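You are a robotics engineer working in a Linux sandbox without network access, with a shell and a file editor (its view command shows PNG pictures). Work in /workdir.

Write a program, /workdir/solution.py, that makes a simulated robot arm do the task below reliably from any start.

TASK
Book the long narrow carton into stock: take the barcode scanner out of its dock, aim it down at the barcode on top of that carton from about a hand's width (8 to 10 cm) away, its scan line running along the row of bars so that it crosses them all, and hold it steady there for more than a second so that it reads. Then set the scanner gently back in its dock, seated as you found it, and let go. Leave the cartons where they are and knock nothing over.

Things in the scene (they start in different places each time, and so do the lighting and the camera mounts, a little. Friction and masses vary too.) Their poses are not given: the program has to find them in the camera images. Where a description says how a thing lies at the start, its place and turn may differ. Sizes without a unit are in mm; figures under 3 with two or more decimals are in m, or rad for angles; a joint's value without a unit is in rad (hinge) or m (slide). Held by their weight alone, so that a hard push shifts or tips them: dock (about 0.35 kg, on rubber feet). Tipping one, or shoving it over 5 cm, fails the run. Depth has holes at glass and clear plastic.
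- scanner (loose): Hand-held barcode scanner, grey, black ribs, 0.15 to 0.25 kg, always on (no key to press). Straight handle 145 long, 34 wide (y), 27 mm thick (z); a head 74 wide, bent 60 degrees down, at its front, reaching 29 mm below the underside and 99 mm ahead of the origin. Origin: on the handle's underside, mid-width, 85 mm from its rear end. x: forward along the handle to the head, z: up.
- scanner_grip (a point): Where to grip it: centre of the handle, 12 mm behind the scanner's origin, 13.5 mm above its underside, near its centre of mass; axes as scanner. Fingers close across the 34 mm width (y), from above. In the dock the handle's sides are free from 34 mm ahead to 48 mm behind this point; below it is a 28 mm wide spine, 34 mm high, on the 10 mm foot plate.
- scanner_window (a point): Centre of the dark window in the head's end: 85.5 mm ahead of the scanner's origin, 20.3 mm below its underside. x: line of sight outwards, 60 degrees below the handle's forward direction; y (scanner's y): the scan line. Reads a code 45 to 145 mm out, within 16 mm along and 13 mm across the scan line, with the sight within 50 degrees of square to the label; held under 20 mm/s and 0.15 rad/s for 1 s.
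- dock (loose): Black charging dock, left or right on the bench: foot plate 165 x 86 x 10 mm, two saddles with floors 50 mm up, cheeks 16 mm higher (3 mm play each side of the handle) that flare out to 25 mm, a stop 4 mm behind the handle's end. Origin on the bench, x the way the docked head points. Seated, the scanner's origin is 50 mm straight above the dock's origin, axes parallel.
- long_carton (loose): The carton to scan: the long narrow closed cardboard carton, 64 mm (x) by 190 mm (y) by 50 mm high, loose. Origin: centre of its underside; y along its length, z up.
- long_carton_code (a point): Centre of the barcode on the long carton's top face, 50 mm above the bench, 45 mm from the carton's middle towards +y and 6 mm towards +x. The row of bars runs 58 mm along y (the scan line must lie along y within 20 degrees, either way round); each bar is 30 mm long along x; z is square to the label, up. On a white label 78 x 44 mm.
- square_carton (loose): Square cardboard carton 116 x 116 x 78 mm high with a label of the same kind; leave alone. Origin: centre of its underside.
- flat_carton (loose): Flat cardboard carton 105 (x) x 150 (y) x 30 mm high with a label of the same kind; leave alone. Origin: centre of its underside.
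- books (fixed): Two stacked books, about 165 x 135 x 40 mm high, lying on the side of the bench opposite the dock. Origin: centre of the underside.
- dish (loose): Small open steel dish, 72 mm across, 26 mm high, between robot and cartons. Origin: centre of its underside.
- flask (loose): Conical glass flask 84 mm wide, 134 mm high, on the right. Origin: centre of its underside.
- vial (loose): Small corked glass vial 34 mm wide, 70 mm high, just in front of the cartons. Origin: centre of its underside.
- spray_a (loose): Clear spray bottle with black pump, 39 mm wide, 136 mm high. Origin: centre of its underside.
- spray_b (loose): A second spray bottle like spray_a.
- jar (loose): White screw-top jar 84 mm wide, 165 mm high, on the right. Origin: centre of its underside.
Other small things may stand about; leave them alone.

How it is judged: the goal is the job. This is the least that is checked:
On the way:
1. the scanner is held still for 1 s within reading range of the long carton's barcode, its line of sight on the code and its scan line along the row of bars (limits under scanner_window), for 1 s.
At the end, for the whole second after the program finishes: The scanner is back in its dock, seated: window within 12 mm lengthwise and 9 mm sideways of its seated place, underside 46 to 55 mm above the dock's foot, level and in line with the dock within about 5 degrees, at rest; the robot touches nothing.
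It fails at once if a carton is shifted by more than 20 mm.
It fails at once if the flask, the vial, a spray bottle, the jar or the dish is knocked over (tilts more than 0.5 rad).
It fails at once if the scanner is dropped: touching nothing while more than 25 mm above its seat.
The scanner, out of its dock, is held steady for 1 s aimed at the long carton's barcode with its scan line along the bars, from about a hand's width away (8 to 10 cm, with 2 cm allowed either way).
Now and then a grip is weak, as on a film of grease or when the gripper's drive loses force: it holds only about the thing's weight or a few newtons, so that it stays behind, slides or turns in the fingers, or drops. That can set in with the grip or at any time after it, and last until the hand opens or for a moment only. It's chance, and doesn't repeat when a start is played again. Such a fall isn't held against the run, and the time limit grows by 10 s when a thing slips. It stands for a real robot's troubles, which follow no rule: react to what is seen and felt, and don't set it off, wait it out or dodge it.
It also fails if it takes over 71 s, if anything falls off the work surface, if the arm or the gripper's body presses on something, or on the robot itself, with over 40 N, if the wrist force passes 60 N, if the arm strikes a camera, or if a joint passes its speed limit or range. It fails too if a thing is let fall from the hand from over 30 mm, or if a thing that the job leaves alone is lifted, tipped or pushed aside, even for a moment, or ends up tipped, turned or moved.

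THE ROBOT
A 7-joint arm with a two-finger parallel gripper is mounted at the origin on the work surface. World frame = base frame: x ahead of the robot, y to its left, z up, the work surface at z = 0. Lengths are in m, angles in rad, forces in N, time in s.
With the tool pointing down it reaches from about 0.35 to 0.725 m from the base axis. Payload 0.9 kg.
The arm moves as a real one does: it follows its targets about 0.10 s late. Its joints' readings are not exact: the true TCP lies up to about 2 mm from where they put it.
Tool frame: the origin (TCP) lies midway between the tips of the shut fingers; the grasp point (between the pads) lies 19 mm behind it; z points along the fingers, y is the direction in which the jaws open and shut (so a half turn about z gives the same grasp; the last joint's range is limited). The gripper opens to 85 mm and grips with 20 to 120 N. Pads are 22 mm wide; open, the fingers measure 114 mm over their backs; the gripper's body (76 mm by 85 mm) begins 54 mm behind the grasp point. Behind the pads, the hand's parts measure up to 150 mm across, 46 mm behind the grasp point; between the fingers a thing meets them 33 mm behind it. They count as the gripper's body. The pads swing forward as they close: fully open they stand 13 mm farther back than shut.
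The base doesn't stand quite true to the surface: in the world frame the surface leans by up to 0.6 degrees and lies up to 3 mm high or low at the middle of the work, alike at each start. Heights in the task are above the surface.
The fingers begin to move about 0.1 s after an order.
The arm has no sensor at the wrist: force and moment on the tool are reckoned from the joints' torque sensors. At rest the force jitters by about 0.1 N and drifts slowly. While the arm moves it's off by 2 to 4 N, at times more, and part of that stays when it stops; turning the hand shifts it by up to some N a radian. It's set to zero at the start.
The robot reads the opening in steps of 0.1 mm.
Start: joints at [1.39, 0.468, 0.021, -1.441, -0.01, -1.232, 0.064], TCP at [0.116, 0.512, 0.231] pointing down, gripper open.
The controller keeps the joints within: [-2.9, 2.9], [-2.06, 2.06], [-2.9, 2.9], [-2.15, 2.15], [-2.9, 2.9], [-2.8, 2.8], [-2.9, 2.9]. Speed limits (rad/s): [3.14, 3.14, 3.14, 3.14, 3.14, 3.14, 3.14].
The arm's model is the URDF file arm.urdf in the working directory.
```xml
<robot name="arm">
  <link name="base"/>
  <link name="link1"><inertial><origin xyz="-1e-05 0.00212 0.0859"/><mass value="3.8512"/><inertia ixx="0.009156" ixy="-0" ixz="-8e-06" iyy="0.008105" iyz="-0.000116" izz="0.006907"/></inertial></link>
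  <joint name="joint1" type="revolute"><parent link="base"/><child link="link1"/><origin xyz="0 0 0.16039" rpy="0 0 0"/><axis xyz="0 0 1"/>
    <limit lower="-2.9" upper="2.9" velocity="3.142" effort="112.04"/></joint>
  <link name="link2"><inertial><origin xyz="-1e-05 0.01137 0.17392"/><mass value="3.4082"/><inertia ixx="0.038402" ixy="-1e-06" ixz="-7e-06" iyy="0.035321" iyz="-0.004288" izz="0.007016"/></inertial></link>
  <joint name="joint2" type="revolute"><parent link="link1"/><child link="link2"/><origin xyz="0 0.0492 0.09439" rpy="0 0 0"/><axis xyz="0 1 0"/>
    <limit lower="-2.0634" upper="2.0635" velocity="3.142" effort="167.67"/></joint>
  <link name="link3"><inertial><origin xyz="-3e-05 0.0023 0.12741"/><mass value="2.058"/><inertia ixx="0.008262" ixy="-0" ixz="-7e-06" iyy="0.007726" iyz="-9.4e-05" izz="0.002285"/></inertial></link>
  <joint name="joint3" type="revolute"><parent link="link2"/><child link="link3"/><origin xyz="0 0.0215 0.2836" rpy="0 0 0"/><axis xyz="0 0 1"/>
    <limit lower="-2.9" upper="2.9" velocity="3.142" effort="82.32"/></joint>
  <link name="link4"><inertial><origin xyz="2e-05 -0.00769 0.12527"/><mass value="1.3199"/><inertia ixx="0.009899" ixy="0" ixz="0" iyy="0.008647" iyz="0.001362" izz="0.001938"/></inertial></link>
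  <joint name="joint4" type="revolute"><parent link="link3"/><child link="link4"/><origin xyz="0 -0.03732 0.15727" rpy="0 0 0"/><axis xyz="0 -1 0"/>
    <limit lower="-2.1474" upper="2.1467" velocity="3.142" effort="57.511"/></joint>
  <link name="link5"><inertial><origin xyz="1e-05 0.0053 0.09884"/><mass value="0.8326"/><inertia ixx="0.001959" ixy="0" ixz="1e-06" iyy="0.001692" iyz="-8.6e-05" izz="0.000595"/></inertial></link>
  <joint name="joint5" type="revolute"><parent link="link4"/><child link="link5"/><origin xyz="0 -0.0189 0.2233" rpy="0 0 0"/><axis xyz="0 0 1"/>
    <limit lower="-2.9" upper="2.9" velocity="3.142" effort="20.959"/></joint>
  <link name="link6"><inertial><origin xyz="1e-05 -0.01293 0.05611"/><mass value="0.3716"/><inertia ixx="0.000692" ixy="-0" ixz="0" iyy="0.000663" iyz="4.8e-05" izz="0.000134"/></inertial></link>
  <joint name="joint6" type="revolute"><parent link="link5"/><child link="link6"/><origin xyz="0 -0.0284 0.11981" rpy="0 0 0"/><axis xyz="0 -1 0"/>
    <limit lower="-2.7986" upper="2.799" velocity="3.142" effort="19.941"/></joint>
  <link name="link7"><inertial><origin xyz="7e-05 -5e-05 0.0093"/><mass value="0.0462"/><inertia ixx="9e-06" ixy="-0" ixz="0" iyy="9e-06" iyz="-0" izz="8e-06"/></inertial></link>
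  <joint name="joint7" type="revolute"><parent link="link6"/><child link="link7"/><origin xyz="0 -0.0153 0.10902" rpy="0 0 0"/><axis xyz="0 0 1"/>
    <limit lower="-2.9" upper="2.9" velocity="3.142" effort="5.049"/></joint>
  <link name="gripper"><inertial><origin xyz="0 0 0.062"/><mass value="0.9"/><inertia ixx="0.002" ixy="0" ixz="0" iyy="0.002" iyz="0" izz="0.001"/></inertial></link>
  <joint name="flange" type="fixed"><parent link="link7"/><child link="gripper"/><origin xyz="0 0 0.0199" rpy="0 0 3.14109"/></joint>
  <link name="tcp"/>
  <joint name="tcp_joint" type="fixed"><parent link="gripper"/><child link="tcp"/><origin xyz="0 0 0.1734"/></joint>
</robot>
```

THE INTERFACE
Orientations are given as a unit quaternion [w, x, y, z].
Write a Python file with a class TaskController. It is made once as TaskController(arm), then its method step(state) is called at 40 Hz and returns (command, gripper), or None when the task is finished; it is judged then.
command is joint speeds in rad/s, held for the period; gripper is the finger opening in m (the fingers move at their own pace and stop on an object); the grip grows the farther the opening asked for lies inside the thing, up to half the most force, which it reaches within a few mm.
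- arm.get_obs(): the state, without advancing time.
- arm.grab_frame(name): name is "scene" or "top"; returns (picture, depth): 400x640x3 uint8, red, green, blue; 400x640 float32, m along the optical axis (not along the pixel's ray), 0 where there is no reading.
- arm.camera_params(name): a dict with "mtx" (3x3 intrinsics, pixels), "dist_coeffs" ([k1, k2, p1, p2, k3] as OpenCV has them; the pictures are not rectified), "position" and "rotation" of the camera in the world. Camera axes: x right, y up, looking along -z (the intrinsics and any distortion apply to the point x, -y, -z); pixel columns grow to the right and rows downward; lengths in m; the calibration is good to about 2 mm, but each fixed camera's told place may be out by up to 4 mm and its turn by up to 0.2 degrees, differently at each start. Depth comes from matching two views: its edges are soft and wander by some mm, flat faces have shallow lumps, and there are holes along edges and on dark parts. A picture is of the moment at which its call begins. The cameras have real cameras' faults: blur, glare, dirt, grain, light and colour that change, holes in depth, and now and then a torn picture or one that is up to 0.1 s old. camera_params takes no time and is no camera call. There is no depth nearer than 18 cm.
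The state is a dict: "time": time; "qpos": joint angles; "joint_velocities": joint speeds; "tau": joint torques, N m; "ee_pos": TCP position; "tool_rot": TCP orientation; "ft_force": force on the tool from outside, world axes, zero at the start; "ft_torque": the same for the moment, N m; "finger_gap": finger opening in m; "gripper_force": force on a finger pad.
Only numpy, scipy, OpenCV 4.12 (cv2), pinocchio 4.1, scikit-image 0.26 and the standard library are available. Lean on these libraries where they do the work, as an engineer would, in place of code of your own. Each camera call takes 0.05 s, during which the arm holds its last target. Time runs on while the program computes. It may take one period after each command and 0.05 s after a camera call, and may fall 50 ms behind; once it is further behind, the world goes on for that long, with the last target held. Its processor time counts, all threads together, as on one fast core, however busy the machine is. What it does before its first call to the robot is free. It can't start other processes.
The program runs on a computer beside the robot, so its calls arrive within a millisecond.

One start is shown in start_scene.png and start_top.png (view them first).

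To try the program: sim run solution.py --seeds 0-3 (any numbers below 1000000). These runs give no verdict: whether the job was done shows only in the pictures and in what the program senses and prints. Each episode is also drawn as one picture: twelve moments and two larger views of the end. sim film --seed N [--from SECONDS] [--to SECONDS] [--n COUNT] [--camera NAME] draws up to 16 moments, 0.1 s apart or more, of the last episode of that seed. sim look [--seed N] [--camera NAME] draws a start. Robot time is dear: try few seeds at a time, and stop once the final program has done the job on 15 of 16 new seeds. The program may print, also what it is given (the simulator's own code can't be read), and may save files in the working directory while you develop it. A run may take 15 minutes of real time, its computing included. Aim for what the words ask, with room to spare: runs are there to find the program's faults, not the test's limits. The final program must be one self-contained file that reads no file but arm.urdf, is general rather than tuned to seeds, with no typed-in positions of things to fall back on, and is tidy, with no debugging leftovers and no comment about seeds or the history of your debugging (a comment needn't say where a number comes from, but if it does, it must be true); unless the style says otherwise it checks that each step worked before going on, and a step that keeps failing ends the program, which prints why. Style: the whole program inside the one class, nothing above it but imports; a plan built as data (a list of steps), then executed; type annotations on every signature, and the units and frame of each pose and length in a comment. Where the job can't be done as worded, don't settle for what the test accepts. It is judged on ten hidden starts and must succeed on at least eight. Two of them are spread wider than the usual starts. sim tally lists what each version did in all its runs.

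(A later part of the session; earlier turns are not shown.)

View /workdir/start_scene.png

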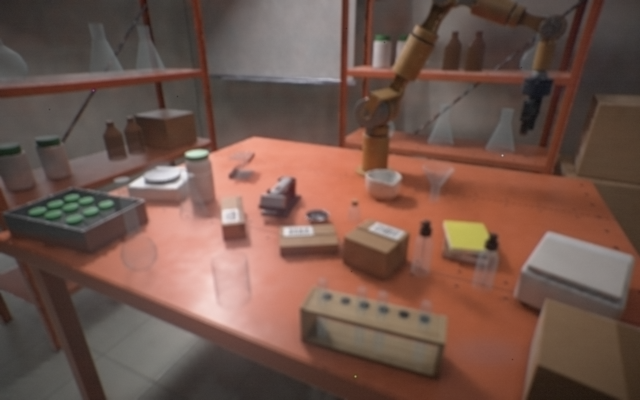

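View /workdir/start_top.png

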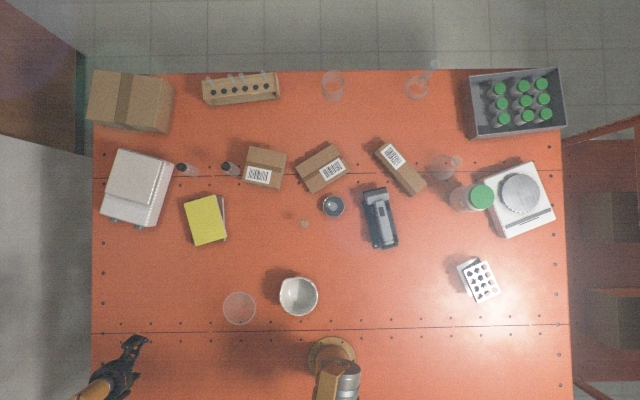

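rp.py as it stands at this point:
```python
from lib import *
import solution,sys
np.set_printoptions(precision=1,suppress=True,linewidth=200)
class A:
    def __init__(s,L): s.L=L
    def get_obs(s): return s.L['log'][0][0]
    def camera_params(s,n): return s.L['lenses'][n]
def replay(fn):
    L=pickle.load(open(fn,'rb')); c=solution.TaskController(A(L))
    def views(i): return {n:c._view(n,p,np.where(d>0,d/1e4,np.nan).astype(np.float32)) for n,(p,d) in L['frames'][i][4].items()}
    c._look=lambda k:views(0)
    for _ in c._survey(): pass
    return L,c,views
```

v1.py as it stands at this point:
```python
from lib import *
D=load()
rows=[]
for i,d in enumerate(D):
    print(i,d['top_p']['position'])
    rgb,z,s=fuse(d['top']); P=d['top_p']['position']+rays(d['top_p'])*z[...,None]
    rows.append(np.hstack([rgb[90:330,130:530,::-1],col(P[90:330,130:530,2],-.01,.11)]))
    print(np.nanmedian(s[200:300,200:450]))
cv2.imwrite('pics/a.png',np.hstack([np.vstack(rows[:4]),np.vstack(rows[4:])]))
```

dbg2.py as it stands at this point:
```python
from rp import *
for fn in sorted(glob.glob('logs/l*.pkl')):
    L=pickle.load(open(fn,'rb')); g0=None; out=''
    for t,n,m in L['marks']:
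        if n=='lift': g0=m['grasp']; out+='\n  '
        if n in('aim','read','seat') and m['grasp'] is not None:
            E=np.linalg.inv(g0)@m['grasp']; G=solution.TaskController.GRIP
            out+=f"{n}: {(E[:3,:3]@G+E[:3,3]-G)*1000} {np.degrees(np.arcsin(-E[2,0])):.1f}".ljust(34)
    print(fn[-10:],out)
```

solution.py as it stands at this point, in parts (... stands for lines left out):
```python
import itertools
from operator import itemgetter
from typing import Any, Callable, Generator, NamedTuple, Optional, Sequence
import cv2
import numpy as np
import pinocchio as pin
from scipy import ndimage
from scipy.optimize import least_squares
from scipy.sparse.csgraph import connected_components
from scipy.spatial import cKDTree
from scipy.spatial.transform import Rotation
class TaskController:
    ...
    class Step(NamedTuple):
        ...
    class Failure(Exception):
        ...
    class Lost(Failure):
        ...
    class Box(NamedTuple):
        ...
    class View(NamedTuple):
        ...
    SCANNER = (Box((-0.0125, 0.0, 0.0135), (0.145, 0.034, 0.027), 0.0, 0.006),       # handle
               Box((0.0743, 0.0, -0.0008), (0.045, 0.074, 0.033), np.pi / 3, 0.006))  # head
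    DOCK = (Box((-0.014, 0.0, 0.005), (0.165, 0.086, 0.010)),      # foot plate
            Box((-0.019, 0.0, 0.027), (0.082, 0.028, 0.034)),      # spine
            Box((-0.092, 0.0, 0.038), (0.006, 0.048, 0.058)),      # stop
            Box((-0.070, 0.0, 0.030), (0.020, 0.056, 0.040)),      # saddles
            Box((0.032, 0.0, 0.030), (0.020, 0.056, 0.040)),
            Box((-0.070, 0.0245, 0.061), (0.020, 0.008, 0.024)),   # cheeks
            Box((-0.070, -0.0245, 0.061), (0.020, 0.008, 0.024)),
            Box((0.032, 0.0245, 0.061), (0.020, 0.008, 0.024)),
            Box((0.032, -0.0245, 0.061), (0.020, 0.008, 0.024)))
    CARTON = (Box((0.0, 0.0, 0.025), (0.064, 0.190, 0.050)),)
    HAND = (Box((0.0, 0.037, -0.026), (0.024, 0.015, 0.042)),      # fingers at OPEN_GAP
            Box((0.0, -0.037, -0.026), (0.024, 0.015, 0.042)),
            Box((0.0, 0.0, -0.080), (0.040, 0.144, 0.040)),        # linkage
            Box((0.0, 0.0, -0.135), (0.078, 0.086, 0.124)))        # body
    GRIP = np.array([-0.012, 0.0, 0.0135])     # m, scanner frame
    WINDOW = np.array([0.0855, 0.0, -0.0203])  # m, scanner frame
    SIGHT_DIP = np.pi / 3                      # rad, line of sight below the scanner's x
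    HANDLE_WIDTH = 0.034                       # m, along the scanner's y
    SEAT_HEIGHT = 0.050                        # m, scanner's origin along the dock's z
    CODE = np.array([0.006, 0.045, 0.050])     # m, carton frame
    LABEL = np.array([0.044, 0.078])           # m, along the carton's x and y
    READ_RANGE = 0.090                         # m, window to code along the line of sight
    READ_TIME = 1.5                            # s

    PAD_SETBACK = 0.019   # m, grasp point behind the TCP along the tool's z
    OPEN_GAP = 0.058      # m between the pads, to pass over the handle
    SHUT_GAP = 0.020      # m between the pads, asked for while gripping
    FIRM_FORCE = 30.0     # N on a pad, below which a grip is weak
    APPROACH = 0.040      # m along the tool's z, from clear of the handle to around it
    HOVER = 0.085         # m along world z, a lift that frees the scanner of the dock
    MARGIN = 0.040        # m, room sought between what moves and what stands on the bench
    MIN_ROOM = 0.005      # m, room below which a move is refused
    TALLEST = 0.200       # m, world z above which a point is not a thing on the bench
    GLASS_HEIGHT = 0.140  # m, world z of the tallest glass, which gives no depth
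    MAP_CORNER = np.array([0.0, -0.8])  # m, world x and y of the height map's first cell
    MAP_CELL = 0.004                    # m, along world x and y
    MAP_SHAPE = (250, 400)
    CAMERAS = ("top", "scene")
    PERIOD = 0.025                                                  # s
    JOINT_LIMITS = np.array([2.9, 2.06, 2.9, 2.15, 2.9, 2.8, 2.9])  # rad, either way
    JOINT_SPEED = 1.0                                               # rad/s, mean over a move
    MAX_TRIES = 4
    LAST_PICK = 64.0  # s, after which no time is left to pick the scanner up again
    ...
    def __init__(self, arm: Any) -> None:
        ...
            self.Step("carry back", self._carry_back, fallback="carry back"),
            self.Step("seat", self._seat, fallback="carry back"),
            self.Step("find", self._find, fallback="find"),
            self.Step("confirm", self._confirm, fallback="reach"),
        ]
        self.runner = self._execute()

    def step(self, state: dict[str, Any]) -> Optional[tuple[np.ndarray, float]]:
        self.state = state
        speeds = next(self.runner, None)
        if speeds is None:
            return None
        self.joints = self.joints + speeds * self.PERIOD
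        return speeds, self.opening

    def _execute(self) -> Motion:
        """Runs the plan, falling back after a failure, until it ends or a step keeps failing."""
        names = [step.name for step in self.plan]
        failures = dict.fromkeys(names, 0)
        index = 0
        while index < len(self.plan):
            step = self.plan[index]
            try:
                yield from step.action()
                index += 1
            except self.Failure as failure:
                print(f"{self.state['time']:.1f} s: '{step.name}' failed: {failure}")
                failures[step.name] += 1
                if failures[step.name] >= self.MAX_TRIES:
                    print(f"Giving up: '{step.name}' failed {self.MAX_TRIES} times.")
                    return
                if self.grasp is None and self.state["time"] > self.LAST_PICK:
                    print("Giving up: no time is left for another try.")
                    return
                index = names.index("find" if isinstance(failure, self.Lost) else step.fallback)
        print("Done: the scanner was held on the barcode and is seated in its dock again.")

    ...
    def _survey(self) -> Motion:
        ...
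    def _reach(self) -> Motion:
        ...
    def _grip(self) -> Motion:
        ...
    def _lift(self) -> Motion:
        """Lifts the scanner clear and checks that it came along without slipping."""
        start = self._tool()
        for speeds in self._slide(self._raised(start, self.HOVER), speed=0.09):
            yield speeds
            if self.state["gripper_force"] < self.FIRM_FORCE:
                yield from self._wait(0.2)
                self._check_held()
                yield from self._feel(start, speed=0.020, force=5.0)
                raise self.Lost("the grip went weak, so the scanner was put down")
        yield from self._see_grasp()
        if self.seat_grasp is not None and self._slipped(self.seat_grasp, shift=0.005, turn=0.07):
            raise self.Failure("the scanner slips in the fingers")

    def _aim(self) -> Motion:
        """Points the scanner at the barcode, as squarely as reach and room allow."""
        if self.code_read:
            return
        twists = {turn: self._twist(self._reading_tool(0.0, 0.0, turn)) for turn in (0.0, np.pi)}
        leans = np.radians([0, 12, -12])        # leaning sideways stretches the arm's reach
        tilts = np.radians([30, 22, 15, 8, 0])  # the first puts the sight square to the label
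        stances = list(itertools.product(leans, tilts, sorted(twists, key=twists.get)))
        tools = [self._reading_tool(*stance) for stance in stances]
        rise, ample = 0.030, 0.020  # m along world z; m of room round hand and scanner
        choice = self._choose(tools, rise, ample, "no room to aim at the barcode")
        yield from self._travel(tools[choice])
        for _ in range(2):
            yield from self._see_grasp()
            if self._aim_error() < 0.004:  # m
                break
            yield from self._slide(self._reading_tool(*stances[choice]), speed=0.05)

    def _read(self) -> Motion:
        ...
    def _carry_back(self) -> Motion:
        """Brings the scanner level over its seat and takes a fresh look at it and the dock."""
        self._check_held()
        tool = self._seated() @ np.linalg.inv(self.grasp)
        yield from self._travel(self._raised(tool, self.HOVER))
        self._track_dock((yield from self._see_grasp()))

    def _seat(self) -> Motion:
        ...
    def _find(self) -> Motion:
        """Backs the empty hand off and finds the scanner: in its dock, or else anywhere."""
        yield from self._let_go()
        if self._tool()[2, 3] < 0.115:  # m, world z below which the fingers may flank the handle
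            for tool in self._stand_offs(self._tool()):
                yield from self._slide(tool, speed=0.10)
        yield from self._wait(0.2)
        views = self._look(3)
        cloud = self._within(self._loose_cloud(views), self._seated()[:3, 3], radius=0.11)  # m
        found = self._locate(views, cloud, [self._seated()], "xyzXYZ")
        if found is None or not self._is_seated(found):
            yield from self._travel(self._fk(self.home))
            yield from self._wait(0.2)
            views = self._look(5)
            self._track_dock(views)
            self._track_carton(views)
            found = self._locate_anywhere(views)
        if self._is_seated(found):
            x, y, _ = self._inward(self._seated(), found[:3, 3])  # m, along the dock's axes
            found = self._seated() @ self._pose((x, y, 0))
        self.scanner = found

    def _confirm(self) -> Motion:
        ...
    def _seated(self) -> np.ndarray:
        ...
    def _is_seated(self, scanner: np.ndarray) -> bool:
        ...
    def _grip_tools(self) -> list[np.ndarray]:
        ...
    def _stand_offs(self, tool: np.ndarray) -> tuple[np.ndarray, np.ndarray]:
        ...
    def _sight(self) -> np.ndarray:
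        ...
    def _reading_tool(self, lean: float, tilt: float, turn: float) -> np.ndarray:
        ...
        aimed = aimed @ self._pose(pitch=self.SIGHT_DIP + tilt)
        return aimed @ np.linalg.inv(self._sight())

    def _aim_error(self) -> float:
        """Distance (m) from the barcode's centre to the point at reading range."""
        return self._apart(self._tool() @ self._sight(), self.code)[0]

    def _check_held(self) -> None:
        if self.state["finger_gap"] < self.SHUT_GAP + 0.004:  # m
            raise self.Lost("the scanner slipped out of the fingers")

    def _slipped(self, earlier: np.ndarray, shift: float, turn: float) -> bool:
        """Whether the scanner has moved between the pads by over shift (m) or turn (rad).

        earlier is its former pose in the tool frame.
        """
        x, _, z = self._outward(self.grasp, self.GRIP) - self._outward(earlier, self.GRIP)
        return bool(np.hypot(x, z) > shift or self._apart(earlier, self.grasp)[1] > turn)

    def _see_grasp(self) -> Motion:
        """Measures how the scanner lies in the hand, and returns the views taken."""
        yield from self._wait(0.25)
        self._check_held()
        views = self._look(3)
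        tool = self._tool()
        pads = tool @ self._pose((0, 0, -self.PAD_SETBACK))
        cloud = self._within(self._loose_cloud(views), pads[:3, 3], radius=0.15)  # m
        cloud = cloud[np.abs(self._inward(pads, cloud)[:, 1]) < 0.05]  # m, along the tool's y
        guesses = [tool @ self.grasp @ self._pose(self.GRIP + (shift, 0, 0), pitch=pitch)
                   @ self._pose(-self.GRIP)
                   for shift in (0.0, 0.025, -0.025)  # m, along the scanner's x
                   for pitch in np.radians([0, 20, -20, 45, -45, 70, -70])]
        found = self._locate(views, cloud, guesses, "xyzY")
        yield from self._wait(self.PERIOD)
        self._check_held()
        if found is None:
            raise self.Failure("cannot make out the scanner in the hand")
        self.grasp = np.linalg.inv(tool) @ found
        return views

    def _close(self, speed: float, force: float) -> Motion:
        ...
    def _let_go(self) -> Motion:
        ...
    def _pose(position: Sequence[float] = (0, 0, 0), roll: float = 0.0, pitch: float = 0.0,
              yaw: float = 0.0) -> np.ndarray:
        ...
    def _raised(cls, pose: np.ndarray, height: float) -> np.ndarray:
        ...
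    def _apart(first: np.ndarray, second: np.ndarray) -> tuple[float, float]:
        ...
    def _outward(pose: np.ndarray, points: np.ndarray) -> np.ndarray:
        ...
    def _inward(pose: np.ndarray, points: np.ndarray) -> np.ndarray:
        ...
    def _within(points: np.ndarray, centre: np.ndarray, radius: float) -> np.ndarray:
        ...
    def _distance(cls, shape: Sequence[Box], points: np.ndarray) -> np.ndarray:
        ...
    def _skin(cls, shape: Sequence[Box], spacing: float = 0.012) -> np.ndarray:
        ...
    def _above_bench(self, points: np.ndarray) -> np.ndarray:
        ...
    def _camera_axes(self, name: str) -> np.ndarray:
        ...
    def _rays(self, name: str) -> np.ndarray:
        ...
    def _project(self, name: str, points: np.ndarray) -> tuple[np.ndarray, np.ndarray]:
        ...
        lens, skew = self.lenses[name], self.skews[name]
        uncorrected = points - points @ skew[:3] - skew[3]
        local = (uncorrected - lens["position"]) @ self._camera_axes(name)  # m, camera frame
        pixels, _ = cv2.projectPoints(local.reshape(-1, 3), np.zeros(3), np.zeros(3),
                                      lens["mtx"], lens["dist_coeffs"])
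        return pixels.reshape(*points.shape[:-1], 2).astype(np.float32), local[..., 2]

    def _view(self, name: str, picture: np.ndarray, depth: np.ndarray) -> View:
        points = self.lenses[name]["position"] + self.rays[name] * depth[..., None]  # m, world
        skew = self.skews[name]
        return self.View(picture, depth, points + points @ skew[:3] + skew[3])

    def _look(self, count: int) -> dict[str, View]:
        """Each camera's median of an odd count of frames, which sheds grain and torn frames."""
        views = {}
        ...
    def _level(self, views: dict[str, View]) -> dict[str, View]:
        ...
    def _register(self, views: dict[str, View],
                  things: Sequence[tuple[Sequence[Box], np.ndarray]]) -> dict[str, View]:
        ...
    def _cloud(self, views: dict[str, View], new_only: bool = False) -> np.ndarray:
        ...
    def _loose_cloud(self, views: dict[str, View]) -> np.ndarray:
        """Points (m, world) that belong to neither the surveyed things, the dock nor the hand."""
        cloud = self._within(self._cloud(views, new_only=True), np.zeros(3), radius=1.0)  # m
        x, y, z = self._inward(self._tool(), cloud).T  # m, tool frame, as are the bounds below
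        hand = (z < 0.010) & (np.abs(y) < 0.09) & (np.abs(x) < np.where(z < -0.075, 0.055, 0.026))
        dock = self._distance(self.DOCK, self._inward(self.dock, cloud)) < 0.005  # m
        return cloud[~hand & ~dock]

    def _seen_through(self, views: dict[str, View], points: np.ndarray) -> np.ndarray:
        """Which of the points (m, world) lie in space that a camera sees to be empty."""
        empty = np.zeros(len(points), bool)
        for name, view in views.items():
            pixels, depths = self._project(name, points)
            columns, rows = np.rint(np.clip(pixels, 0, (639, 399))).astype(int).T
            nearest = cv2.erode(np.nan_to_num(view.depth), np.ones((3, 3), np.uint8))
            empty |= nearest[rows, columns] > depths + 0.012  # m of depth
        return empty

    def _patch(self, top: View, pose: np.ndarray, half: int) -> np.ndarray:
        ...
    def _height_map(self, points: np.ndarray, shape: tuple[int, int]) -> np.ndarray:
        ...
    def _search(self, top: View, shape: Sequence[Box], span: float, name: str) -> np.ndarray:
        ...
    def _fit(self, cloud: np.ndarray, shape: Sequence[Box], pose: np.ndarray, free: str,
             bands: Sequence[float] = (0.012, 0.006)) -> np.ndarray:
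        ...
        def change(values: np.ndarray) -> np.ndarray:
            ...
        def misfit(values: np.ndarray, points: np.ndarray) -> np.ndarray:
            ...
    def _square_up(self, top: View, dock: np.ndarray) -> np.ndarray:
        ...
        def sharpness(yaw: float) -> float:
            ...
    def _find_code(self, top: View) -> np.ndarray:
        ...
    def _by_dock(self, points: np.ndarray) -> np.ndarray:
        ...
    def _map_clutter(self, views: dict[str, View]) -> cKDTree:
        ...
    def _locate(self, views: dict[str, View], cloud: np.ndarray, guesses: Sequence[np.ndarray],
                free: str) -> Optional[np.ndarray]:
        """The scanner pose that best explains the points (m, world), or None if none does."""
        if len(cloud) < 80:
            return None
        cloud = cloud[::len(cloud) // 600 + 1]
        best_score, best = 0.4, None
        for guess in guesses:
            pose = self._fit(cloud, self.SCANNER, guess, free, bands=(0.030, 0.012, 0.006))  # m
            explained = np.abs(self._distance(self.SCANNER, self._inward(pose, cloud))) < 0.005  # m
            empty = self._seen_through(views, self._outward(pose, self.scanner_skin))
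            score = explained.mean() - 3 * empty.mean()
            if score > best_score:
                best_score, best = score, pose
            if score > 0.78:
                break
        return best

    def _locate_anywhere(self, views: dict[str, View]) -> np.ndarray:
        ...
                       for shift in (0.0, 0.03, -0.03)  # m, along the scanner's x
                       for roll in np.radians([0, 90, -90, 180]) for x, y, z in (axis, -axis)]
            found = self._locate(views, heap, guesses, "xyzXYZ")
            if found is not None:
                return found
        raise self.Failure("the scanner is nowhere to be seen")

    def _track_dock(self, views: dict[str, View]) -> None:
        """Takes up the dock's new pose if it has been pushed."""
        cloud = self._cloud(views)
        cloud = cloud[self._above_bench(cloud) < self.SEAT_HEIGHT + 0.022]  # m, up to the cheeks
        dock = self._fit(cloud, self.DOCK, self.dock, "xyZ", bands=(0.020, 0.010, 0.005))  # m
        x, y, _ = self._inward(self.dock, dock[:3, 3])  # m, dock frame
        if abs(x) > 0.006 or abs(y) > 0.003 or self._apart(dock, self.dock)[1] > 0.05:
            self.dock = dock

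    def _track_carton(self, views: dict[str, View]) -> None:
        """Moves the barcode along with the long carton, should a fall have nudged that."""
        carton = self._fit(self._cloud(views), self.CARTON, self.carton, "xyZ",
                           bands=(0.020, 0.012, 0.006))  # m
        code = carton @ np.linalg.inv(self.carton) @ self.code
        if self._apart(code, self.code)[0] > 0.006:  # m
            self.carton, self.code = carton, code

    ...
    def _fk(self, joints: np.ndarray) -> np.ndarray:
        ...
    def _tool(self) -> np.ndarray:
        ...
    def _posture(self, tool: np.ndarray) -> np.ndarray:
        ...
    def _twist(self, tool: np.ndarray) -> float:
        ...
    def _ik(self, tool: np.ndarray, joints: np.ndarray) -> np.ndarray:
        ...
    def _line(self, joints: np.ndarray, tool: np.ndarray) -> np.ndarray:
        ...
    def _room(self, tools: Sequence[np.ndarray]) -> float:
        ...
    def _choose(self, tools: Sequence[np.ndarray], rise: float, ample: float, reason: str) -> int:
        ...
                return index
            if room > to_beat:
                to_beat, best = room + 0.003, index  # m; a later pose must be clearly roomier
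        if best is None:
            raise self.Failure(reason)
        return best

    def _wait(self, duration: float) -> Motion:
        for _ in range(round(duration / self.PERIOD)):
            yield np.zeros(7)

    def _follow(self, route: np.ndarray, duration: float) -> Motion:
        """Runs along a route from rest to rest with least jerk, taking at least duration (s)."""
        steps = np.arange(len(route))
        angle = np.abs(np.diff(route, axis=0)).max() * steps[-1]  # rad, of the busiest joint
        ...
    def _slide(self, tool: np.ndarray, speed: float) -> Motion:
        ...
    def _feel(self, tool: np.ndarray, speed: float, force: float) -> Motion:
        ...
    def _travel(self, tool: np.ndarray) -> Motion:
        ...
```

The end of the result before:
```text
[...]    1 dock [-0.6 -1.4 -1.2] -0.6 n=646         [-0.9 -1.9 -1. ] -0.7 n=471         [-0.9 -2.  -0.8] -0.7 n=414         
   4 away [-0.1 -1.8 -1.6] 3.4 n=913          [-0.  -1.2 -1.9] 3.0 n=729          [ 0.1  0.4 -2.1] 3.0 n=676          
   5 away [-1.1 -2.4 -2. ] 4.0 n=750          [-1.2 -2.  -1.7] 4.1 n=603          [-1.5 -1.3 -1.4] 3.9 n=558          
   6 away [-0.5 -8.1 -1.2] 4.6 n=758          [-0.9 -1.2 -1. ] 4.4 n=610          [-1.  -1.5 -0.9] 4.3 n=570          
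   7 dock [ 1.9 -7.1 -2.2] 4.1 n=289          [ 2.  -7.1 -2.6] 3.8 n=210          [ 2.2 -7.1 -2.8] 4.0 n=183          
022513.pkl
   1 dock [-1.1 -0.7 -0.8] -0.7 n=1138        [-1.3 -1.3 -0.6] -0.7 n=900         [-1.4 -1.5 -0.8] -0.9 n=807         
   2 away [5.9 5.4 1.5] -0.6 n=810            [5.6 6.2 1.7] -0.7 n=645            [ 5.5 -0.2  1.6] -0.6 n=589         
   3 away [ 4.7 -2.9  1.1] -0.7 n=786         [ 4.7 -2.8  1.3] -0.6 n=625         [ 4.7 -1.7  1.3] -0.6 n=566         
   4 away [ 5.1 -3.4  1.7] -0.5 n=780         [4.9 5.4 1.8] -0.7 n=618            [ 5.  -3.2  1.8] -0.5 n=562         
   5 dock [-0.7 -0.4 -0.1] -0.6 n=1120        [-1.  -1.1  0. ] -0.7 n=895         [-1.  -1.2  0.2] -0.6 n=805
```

```bash
cd /workdir; python - <<'E'
exec(open('ed.py').read())
rep('''    def _see_grasp(self) -> Motion:
        """Measures how the scanner lies in the hand, and returns the views taken."""
''','''    def _see_grasp(self, sideways_trust: float = 1.0) -> Motion:
        """Measures how the scanner lies in the hand, and returns the views taken.

        Only the share sideways_trust of a change along the tool's y is believed: the pads allow
        none, and the cameras judge it poorly while the hand hides the head from above.
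        """
''')
rep('''        self.grasp = np.linalg.inv(tool) @ found
''','''        grasp = np.linalg.inv(tool) @ found  # tool frame
        grasp[1, 3] += (1 - sideways_trust) * (self.grasp[1, 3] - grasp[1, 3])
        self.grasp = grasp
''')
rep('''            yield from self._see_grasp()
            if self._aim_error() < 0.004''','''            yield from self._see_grasp(sideways_trust=0.5)
            if self._aim_error() < 0.004''')
rep('''        yield from self._see_grasp()
        if self._aim_error() > 0.008''','''        yield from self._see_grasp(sideways_trust=0.5)
        if self._aim_error() > 0.008''')
rep("score > 0.78","score > 0.82")
rep('''print(f"Giving up: '{step.name}' failed {self.MAX_TRIES} times.")''','''print(f"Giving up: '{step.name}' failed {self.MAX_TRIES} times: {failure}")''')
save()
E
awk 'length>100{print FNR": "length}' solution.py; cat solution.py wrap.txt > dev.py; sim run dev.py --seeds 100-103 | grep -v '^  printed'
```

```text
seed 100: ran (31.78 s, 1.58 s of it while the program computed)
  peaks (forces smoothed over 0.04 s; joint_speed as a share of its limit): {'wrist_N': 15.42, 'joint_speed': 0.43}
      choice 0 0.017 [ 0.357 -0.39   0.049]
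      touch 0.8  slip [-1.2 -1.3  0.7] 0.0
      choice 0 0.04 [0.501 0.238 0.206]
      aim [0.1 0.  1.3]  aim [ 0.2 -0.1  1.5]  slip [-0.2 -0.1  0.1] 0.0
      slip [-2.1 -1.2 -0.6] 0.3
      felt True 5.2  seated [0.5 1.6 0.3] [-1.2 -0.4  0. ]
      seated [0.5 1.6 0.3] [-1.2 -0.4  0. ]
    Done: the scanner was held on the barcode and is seated in its dock again.
    survey@0.1 reach@0.1 grip@7.2 lift@8.9 aim@10.8 read@15.4 carry back@17.4 seat@22.5 find@28.3 confirm@30.2 end@30.5 logs/l1799215170066593956.pkl
seed 101: ran (28.59 s, 1.27 s of it while the program computed)
  peaks (forces smoothed over 0.04 s; joint_speed as a share of its limit): {'wrist_N': 10.51, 'joint_speed': 0.28}
      choice 0 0.017 [0.377 0.428 0.043]
      touch 1.1  slip [-1.5 -0.9 -0.1] 0.8
      choice 0 0.04 [0.538 0.219 0.2  ]
      aim [-2.  -0.6  3.2]  aim [-2.6 -0.9  2.6]  slip [ 0.6 -0.3  0.4] 0.1
      slip [-0.8 -0.2 -0.9] 0.5
      felt True 5.1  seated [0.  2.5 0.2] [-3.3 -0.6 -0.2]
      seated [0.  2.5 0.2] [-3.3 -0.6 -0.2]
    Done: the scanner was held on the barcode and is seated in its dock again.
    survey@0.0 reach@0.0 grip@5.8 lift@7.5 aim@9.4 read@13.3 carry back@15.4 seat@19.2 find@25.1 confirm@26.9 end@27.2 logs/l1799215166915552165.pkl
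seed 102: ran (29.36 s, 1.21 s of it while the program computed)
  peaks (forces smoothed over 0.04 s; joint_speed as a share of its limit): {'wrist_N': 5.26, 'joint_speed': 0.41}
      choice 0 0.017 [ 0.45  -0.221  0.045]
      touch 3.0  touch 1.4  slip [-0.8  0.1  0.1] 0.2
      choice 0 0.04 [0.524 0.    0.202]
      aim [0.1 1.2 1.3]  aim [-0.7  1.7  1.1]  slip [0.6 0.5 0.7] 0.0
      slip [-0.6  0.5  0.7] 1.1
      felt True 5.4  seated [ 0.3 -0.5 -1. ] [ 1.5 -0.1  1.6]
      seated [ 0.3 -0.5 -1. ] [ 1.5 -0.1  1.6]
    Done: the scanner was held on the barcode and is seated in its dock again.
    survey@0.1 reach@0.1 grip@7.4 lift@10.4 aim@12.2 read@15.1 carry back@17.2 seat@20.1 find@25.9 confirm@27.7 end@28.1 logs/l1799215166994199084.pkl
seed 103: ran (30.92 s, 1.05 s of it while the program computed)
  peaks (forces smoothed over 0.04 s; joint_speed as a share of its limit): {'wrist_N': 4.49, 'joint_speed': 0.4}
      choice 0 0.017 [0.333 0.27  0.04 ]
      touch 4.1  touch 0.9  slip [-1.3 -2.1 -0.4] 0.4
      choice 1 0.04 [ 0.739 -0.127  0.197]
      aim [-8.   4.   1.9]  aim [-0.5  2.   0.2]  aim [ 0.3  2.8 -0.4]  slip [-0.1  0.8 -0.6] 0.2
      slip [-1.1 -1.8  1.5] 4.2
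      felt True 6.2  seated [ 2.2 -2.2 -0.5] [ 0.6 -0.7 -0.2]
      seated [ 2.2 -2.2 -0.5] [ 0.6 -0.7 -0.2]
    Done: the scanner was held on the barcode and is seated in its dock again.
    survey@0.1 reach@0.1 grip@5.5 lift@8.6 aim@10.4 read@15.6 carry back@17.7 seat@21.7 find@27.5 confirm@29.3 end@29.6 logs/l1799215169599793594.pkl
seed 100 drawn, picture: /workdir/pics/film_26_100.png
seed 101 drawn, picture: /workdir/pics/film_26_101.png
seed 102 drawn, picture: /workdir/pics/film_26_102.png
seed 103 drawn, picture: /workdir/pics/film_26_103.png
4 run
```

```bash
cd /workdir; cat > audit.py <<'E'
from rp import *
from scipy import ndimage
rows=[]
for fn in sys.argv[1:]:
    L,c,views=replay(fn); M=L['marks']; log=L['log']
    t=np.array([s['time'] for s,_,_ in log]); gf=np.array([s['gripper_force'] for s,_,_ in log]); o=np.array([x or .058 for _,_,x in log])
    held=ndimage.binary_erosion(o<.0201,iterations=6); k=np.where(held[1:]&(abs(np.diff(gf))>3))[0]
    i=[j for j,m in enumerate(M) if m[1]=='read' ][-1]; w=(t>M[i][0]+.25)&(t<M[i+1][0]); P=np.array([s['ee_pos'] for s,_,_ in log])[w]
    j=[j for j,m in enumerate(M) if m[1]=='seat'][-1]; w2=(t>M[j][0])&(t<M[j+1][0])&held; fz=np.array([s['ft_force'][2] for s,_,_ in log])[w2]
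    print(fn[-10:],'grip min/max %.0f %.0f'%(gf[held].min(),gf[held].max()),'jumps at',t[k].round(1),'hold %.1fs drift %.2fmm'%(np.ptp(t[w]),np.ptp(P,axis=0).max()*1000),'seat push %.1fN'%(fz.max()-np.median(fz)))
    a,b=views(0),views(len(L['frames'])-1); row=[]
    for n,sl in (('top',np.s_[70:330,130:550]),('scene',np.s_[90:350,130:550])):
        g=lambda v:cv2.cvtColor(v[n].picture,cv2.COLOR_RGB2GRAY)[sl].astype(float)
        A,B=g(a),g(b); B*=np.median(A)/np.median(B); row.append(np.dstack([B,B,A]).clip(0,255).astype(np.uint8))
    rows.append(np.hstack(row))
if len(rows)%2: rows.append(0*rows[0])
cv2.imwrite('pics/a.png',np.vstack([np.hstack(rows[i:i+2]) for i in range(0,len(rows),2)]))
E
python audit.py logs/l1799215170066593956.pkl logs/l1799215166915552165.pkl logs/l1799215166994199084.pkl logs/l1799215169599793594.pkl
```

View /workdir/pics/a.png

View /workdir/pics/film_26_103.png

```text
593956.pkl grip min/max 58 60 jumps at [] hold 1.5s drift 0.26mm seat push 6.0N
552165.pkl grip min/max 59 60 jumps at [] hold 1.5s drift 0.31mm seat push 5.4N
199084.pkl grip min/max 59 60 jumps at [] hold 1.5s drift 0.12mm seat push 7.4N
793594.pkl grip min/max 12 67 jumps at [12.  12.1 12.1 12.1] hold 1.5s drift 0.07mm seat push 6.7N
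```

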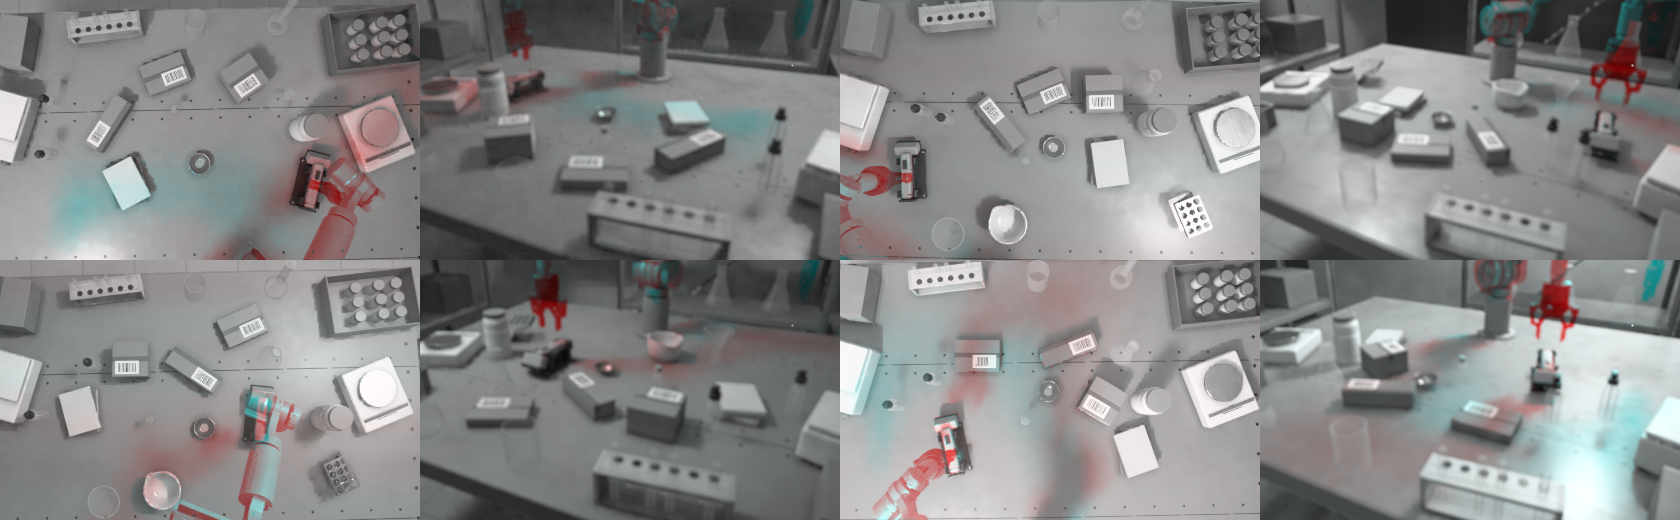

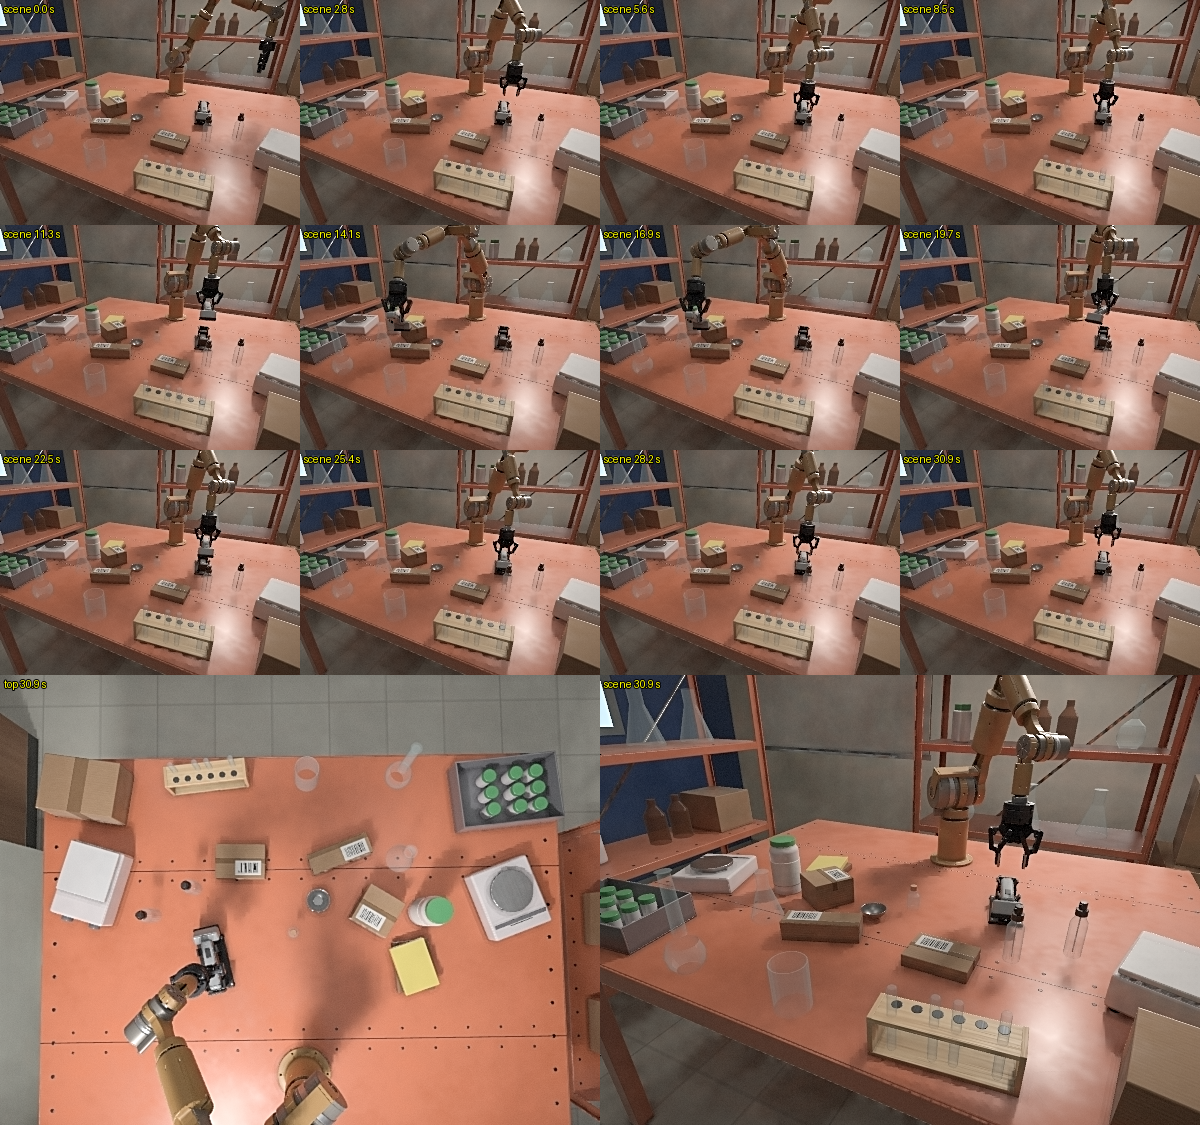

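```bash
cd /workdir; python - <<'E'
exec(open('ed.py').read())
rep('''            self._track_dock(views)
            self._track_carton(views)
            found = self._locate_anywhere(views)
''','''            found = self._locate_anywhere(views)
            self._track_dock(self._cloud_without(views, found))
            self._track_carton(self._cloud_without(views, found))
''')
rep('''        self._track_dock((yield from self._see_grasp()))
''','''        views = yield from self._see_grasp()
        self._track_dock(self._cloud_without(views, self._tool() @ self.grasp))
''')
rep('''    def _track_dock(self, views: dict[str, View]) -> None:
        """Takes up the dock's new pose if it has been pushed."""
        cloud = self._cloud(views)
''','''    def _track_dock(self, cloud: np.ndarray) -> None:
        """Takes up the dock's new pose if the points (m, world) show that it was pushed."""
''')
between('    def _track_carton','        code = carton @','''    def _track_carton(self, cloud: np.ndarray) -> None:
        """Moves the barcode along if the points (m, world) show that a fall nudged its carton."""
        carton = self._fit(cloud, self.CARTON, self.carton, "xyZ", bands=(0.020, 0.012, 0.006))  # m
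''')
rep('''    def _seen_through(''','''    def _cloud_without(self, views: dict[str, View], scanner: np.ndarray) -> np.ndarray:
        """Points (m, world) off the bench that are not on the scanner at the given pose."""
        cloud = self._within(self._cloud(views), np.zeros(3), radius=1.0)  # m
        return cloud[self._distance(self.SCANNER, self._inward(scanner, cloud)) > 0.006]  # m

    def _seen_through(''')
rep("READ_TIME = 1.5 ","READ_TIME = 1.8 ")
rep('''    def _wait(self, duration: float) -> Motion:
''','''    def _wait(self, duration: float) -> Motion:
        """Holds still for duration (s)."""
''')
rep('''    def _check_held(self) -> None:
''','''    def _check_held(self) -> None:
        """Raises Lost if the fingers have closed on nothing."""
''')
rep('''-> Optional[tuple[np.ndarray, float]]:
''','''-> Optional[tuple[np.ndarray, float]]:
        """Joint speeds (rad/s) and finger opening (m) for the next period, or None at the end."""
''')
rep('''depth: np.ndarray) -> View:
''','''depth: np.ndarray) -> View:
        """A camera's view from its picture and depth (m along the optical axis)."""
''')
save()
E
cat > dbg5.py <<'E'
from rp import *
for fn in sorted(glob.glob('logs/l*.pkl')):
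    L,c,views=replay(fn); out=''; d0=c.dock.copy(); of=c._fit; last=[]
    c._fit=lambda *a,**k:(last.append(of(*a,**k)),last[-1])[1]
    rep=lambda:f"{c._inward(d0,last[-1][:3,3])[:2]*1000} {np.degrees(c._apart(d0,last[-1])[1]):.1f}".ljust(18)
    v=views(0); c._track_dock(c._cloud(v)); out+='with '+rep(); c.dock=d0
    F=c._locate_anywhere(v); out+=str(c._is_seated(F))
    c._track_dock(c._cloud_without(v,F)); out+=' without '+rep(); c.dock=d0
    for i,fr in enumerate(L['frames']):
        if fr[2] is None: continue
        c.joints=fr[1]
        if np.linalg.norm((c._tool()-d0)[:2,3])<.06: c._track_dock(c._cloud_without(views(i),c._tool()@fr[2])); out+=' hover '+rep(); c.dock=d0
    print(out)
E
OMP_NUM_THREADS=1 python dbg5.py; awk 'length>100{print FNR": "length}' solution.py
```

```text
with [ 2.3 -1.2] 0.4   True without [ 0.9 -0.9] 0.4    hover [ 2.4 -0.4] 0.1    hover [ 2.4 -0.7] 0.3   
with [3.1 0.9] 1.5     True without [3.  0.9] 1.7      hover [3.3 0.8] 0.6      hover [2.9 1.2] 0.3     
with [4.9 0.3] 0.2     True without [4.2 0.6] 0.0      hover [ 2.4 -0.9] 0.4    hover [1.8 0.4] 0.4     
with [2.1 0.2] 0.8     True without [1.4 0.7] 1.0      hover [3.2 0.6] 0.7      hover [3.6 0.3] 0.9     
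with [1.4 0.4] 2.0     True without [1.  0.9] 2.2      hover [ 2.2 -0.8] 1.6    hover [2.  0.2] 1.7     
with [2.9 0.2] 0.3     True without [2.5 0.1] 0.5      hover [ 2.9 -0.6] 0.0    hover [2.6 0.5] 0.1     
with [2.3 0.1] 0.1     True without [2.5 2.3] 2.4      hover [ 1.3 -0.3] 0.1    hover [ 2.  -0.7] 0.1   
with [4.2 1.2] 2.2     True without [3.2 1.7] 1.3      hover [3.7 0.8] 2.2     
with [ 1.6 -0.2] 0.1   True without [ 0.9 -0.1] 0.0    hover [ 2.7 -0.2] 0.7    hover [2.1 0.1] 0.7     
with [4.2 1.2] 2.2     True without [3.2 1.7] 1.3      hover [2.6 0.5] 1.5      hover [3. 1.] 1.9       
with [ 1.7 -0.5] 0.2   True without [ 0.4 -0.5] 0.7    hover [ 2.6 -0.1] 1.1    hover [ 2.5 -0.5] 0.9   
with [ 3.3 -0.3] 0.8   True without [ 2.8 -1.2] 1.5    hover [2.7 0.3] 0.7      hover [2.5 0.3] 0.1     
with [ 3.7 -0.3] 1.2   True without [ 3.3 -0.1] 1.0    hover [ 2.1 -0.7] 1.0    hover [ 1.9 -0.3] 1.1   
with [ 2.8 -1. ] 0.1   True without [ 2.3 -2.3] 0.9    hover [1.3 0.8] 0.8      hover [ 1.4 -0.4] 0.3   
with [ 2.6 -0. ] 1.1   True without [1.  0.2] 0.8      hover [-0.1  0.4] 1.5    hover [0.1 0.1] 1.0
```

```bash
cd /workdir; md5sum solution.py; sim run solution.py --seeds 200-203 | grep -v '^  printed'; sim run solution.py --seeds 204-207 | grep -v '^  printed'
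```

```text
fc379b280f3be21636334964171a7a28  solution.py
seed 200: ran (32.7 s, 1.88 s of it while the program computed)
  peaks (forces smoothed over 0.04 s; joint_speed as a share of its limit): {'wrist_N': 4.36, 'joint_speed': 0.43}
    Done: the scanner was held on the barcode and is seated in its dock again.
seed 201: ran (33.07 s, 1.39 s of it while the program computed)
  peaks (forces smoothed over 0.04 s; joint_speed as a share of its limit): {'wrist_N': 6.61, 'joint_speed': 0.45}
    Done: the scanner was held on the barcode and is seated in its dock again.
seed 202: ran (30.13 s, 1.26 s of it while the program computed)
  peaks (forces smoothed over 0.04 s; joint_speed as a share of its limit): {'wrist_N': 6.0, 'joint_speed': 0.43}
    Done: the scanner was held on the barcode and is seated in its dock again.
seed 203: ran (43.47 s, 1.82 s of it while the program computed)
  peaks (forces smoothed over 0.04 s; joint_speed as a share of its limit): {'wrist_N': 8.27, 'joint_speed': 0.41}
    15.9 s: 'lift' failed: the grip went weak, so the scanner was put down
    18.6 s: 'confirm' failed: the barcode has not been read yet
    Done: the scanner was held on the barcode and is seated in its dock again.
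seed 200 drawn, picture: /workdir/pics/film_30_200.png
seed 201 drawn, picture: /workdir/pics/film_30_201.png
seed 202 drawn, picture: /workdir/pics/film_30_202.png
seed 203 drawn, picture: /workdir/pics/film_30_203.png
4 run
seed 204: ran (32.57 s, 1.1 s of it while the program computed)
  peaks (forces smoothed over 0.04 s; joint_speed as a share of its limit): {'wrist_N': 8.53, 'joint_speed': 0.41}
    Done: the scanner was held on the barcode and is seated in its dock again.
seed 205: ran (27.75 s, 1.38 s of it while the program computed)
  peaks (forces smoothed over 0.04 s; joint_speed as a share of its limit): {'wrist_N': 12.08, 'joint_speed': 0.41}
    Done: the scanner was held on the barcode and is seated in its dock again.
seed 206: ran (26.66 s, 1.08 s of it while the program computed)
  peaks (forces smoothed over 0.04 s; joint_speed as a share of its limit): {'wrist_N': 11.02, 'joint_speed': 0.4}
    Done: the scanner was held on the barcode and is seated in its dock again.
seed 207: ran (38.56 s, 1.21 s of it while the program computed)
  peaks (forces smoothed over 0.04 s; joint_speed as a share of its limit): {'wrist_N': 4.23, 'joint_speed': 0.46}
    Done: the scanner was held on the barcode and is seated in its dock again.
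seed 204 drawn, picture: /workdir/pics/film_34_204.png
seed 205 drawn, picture: /workdir/pics/film_34_205.png
seed 206 drawn, picture: /workdir/pics/film_34_206.png
seed 207 drawn, picture: /workdir/pics/film_34_207.png
4 run
```

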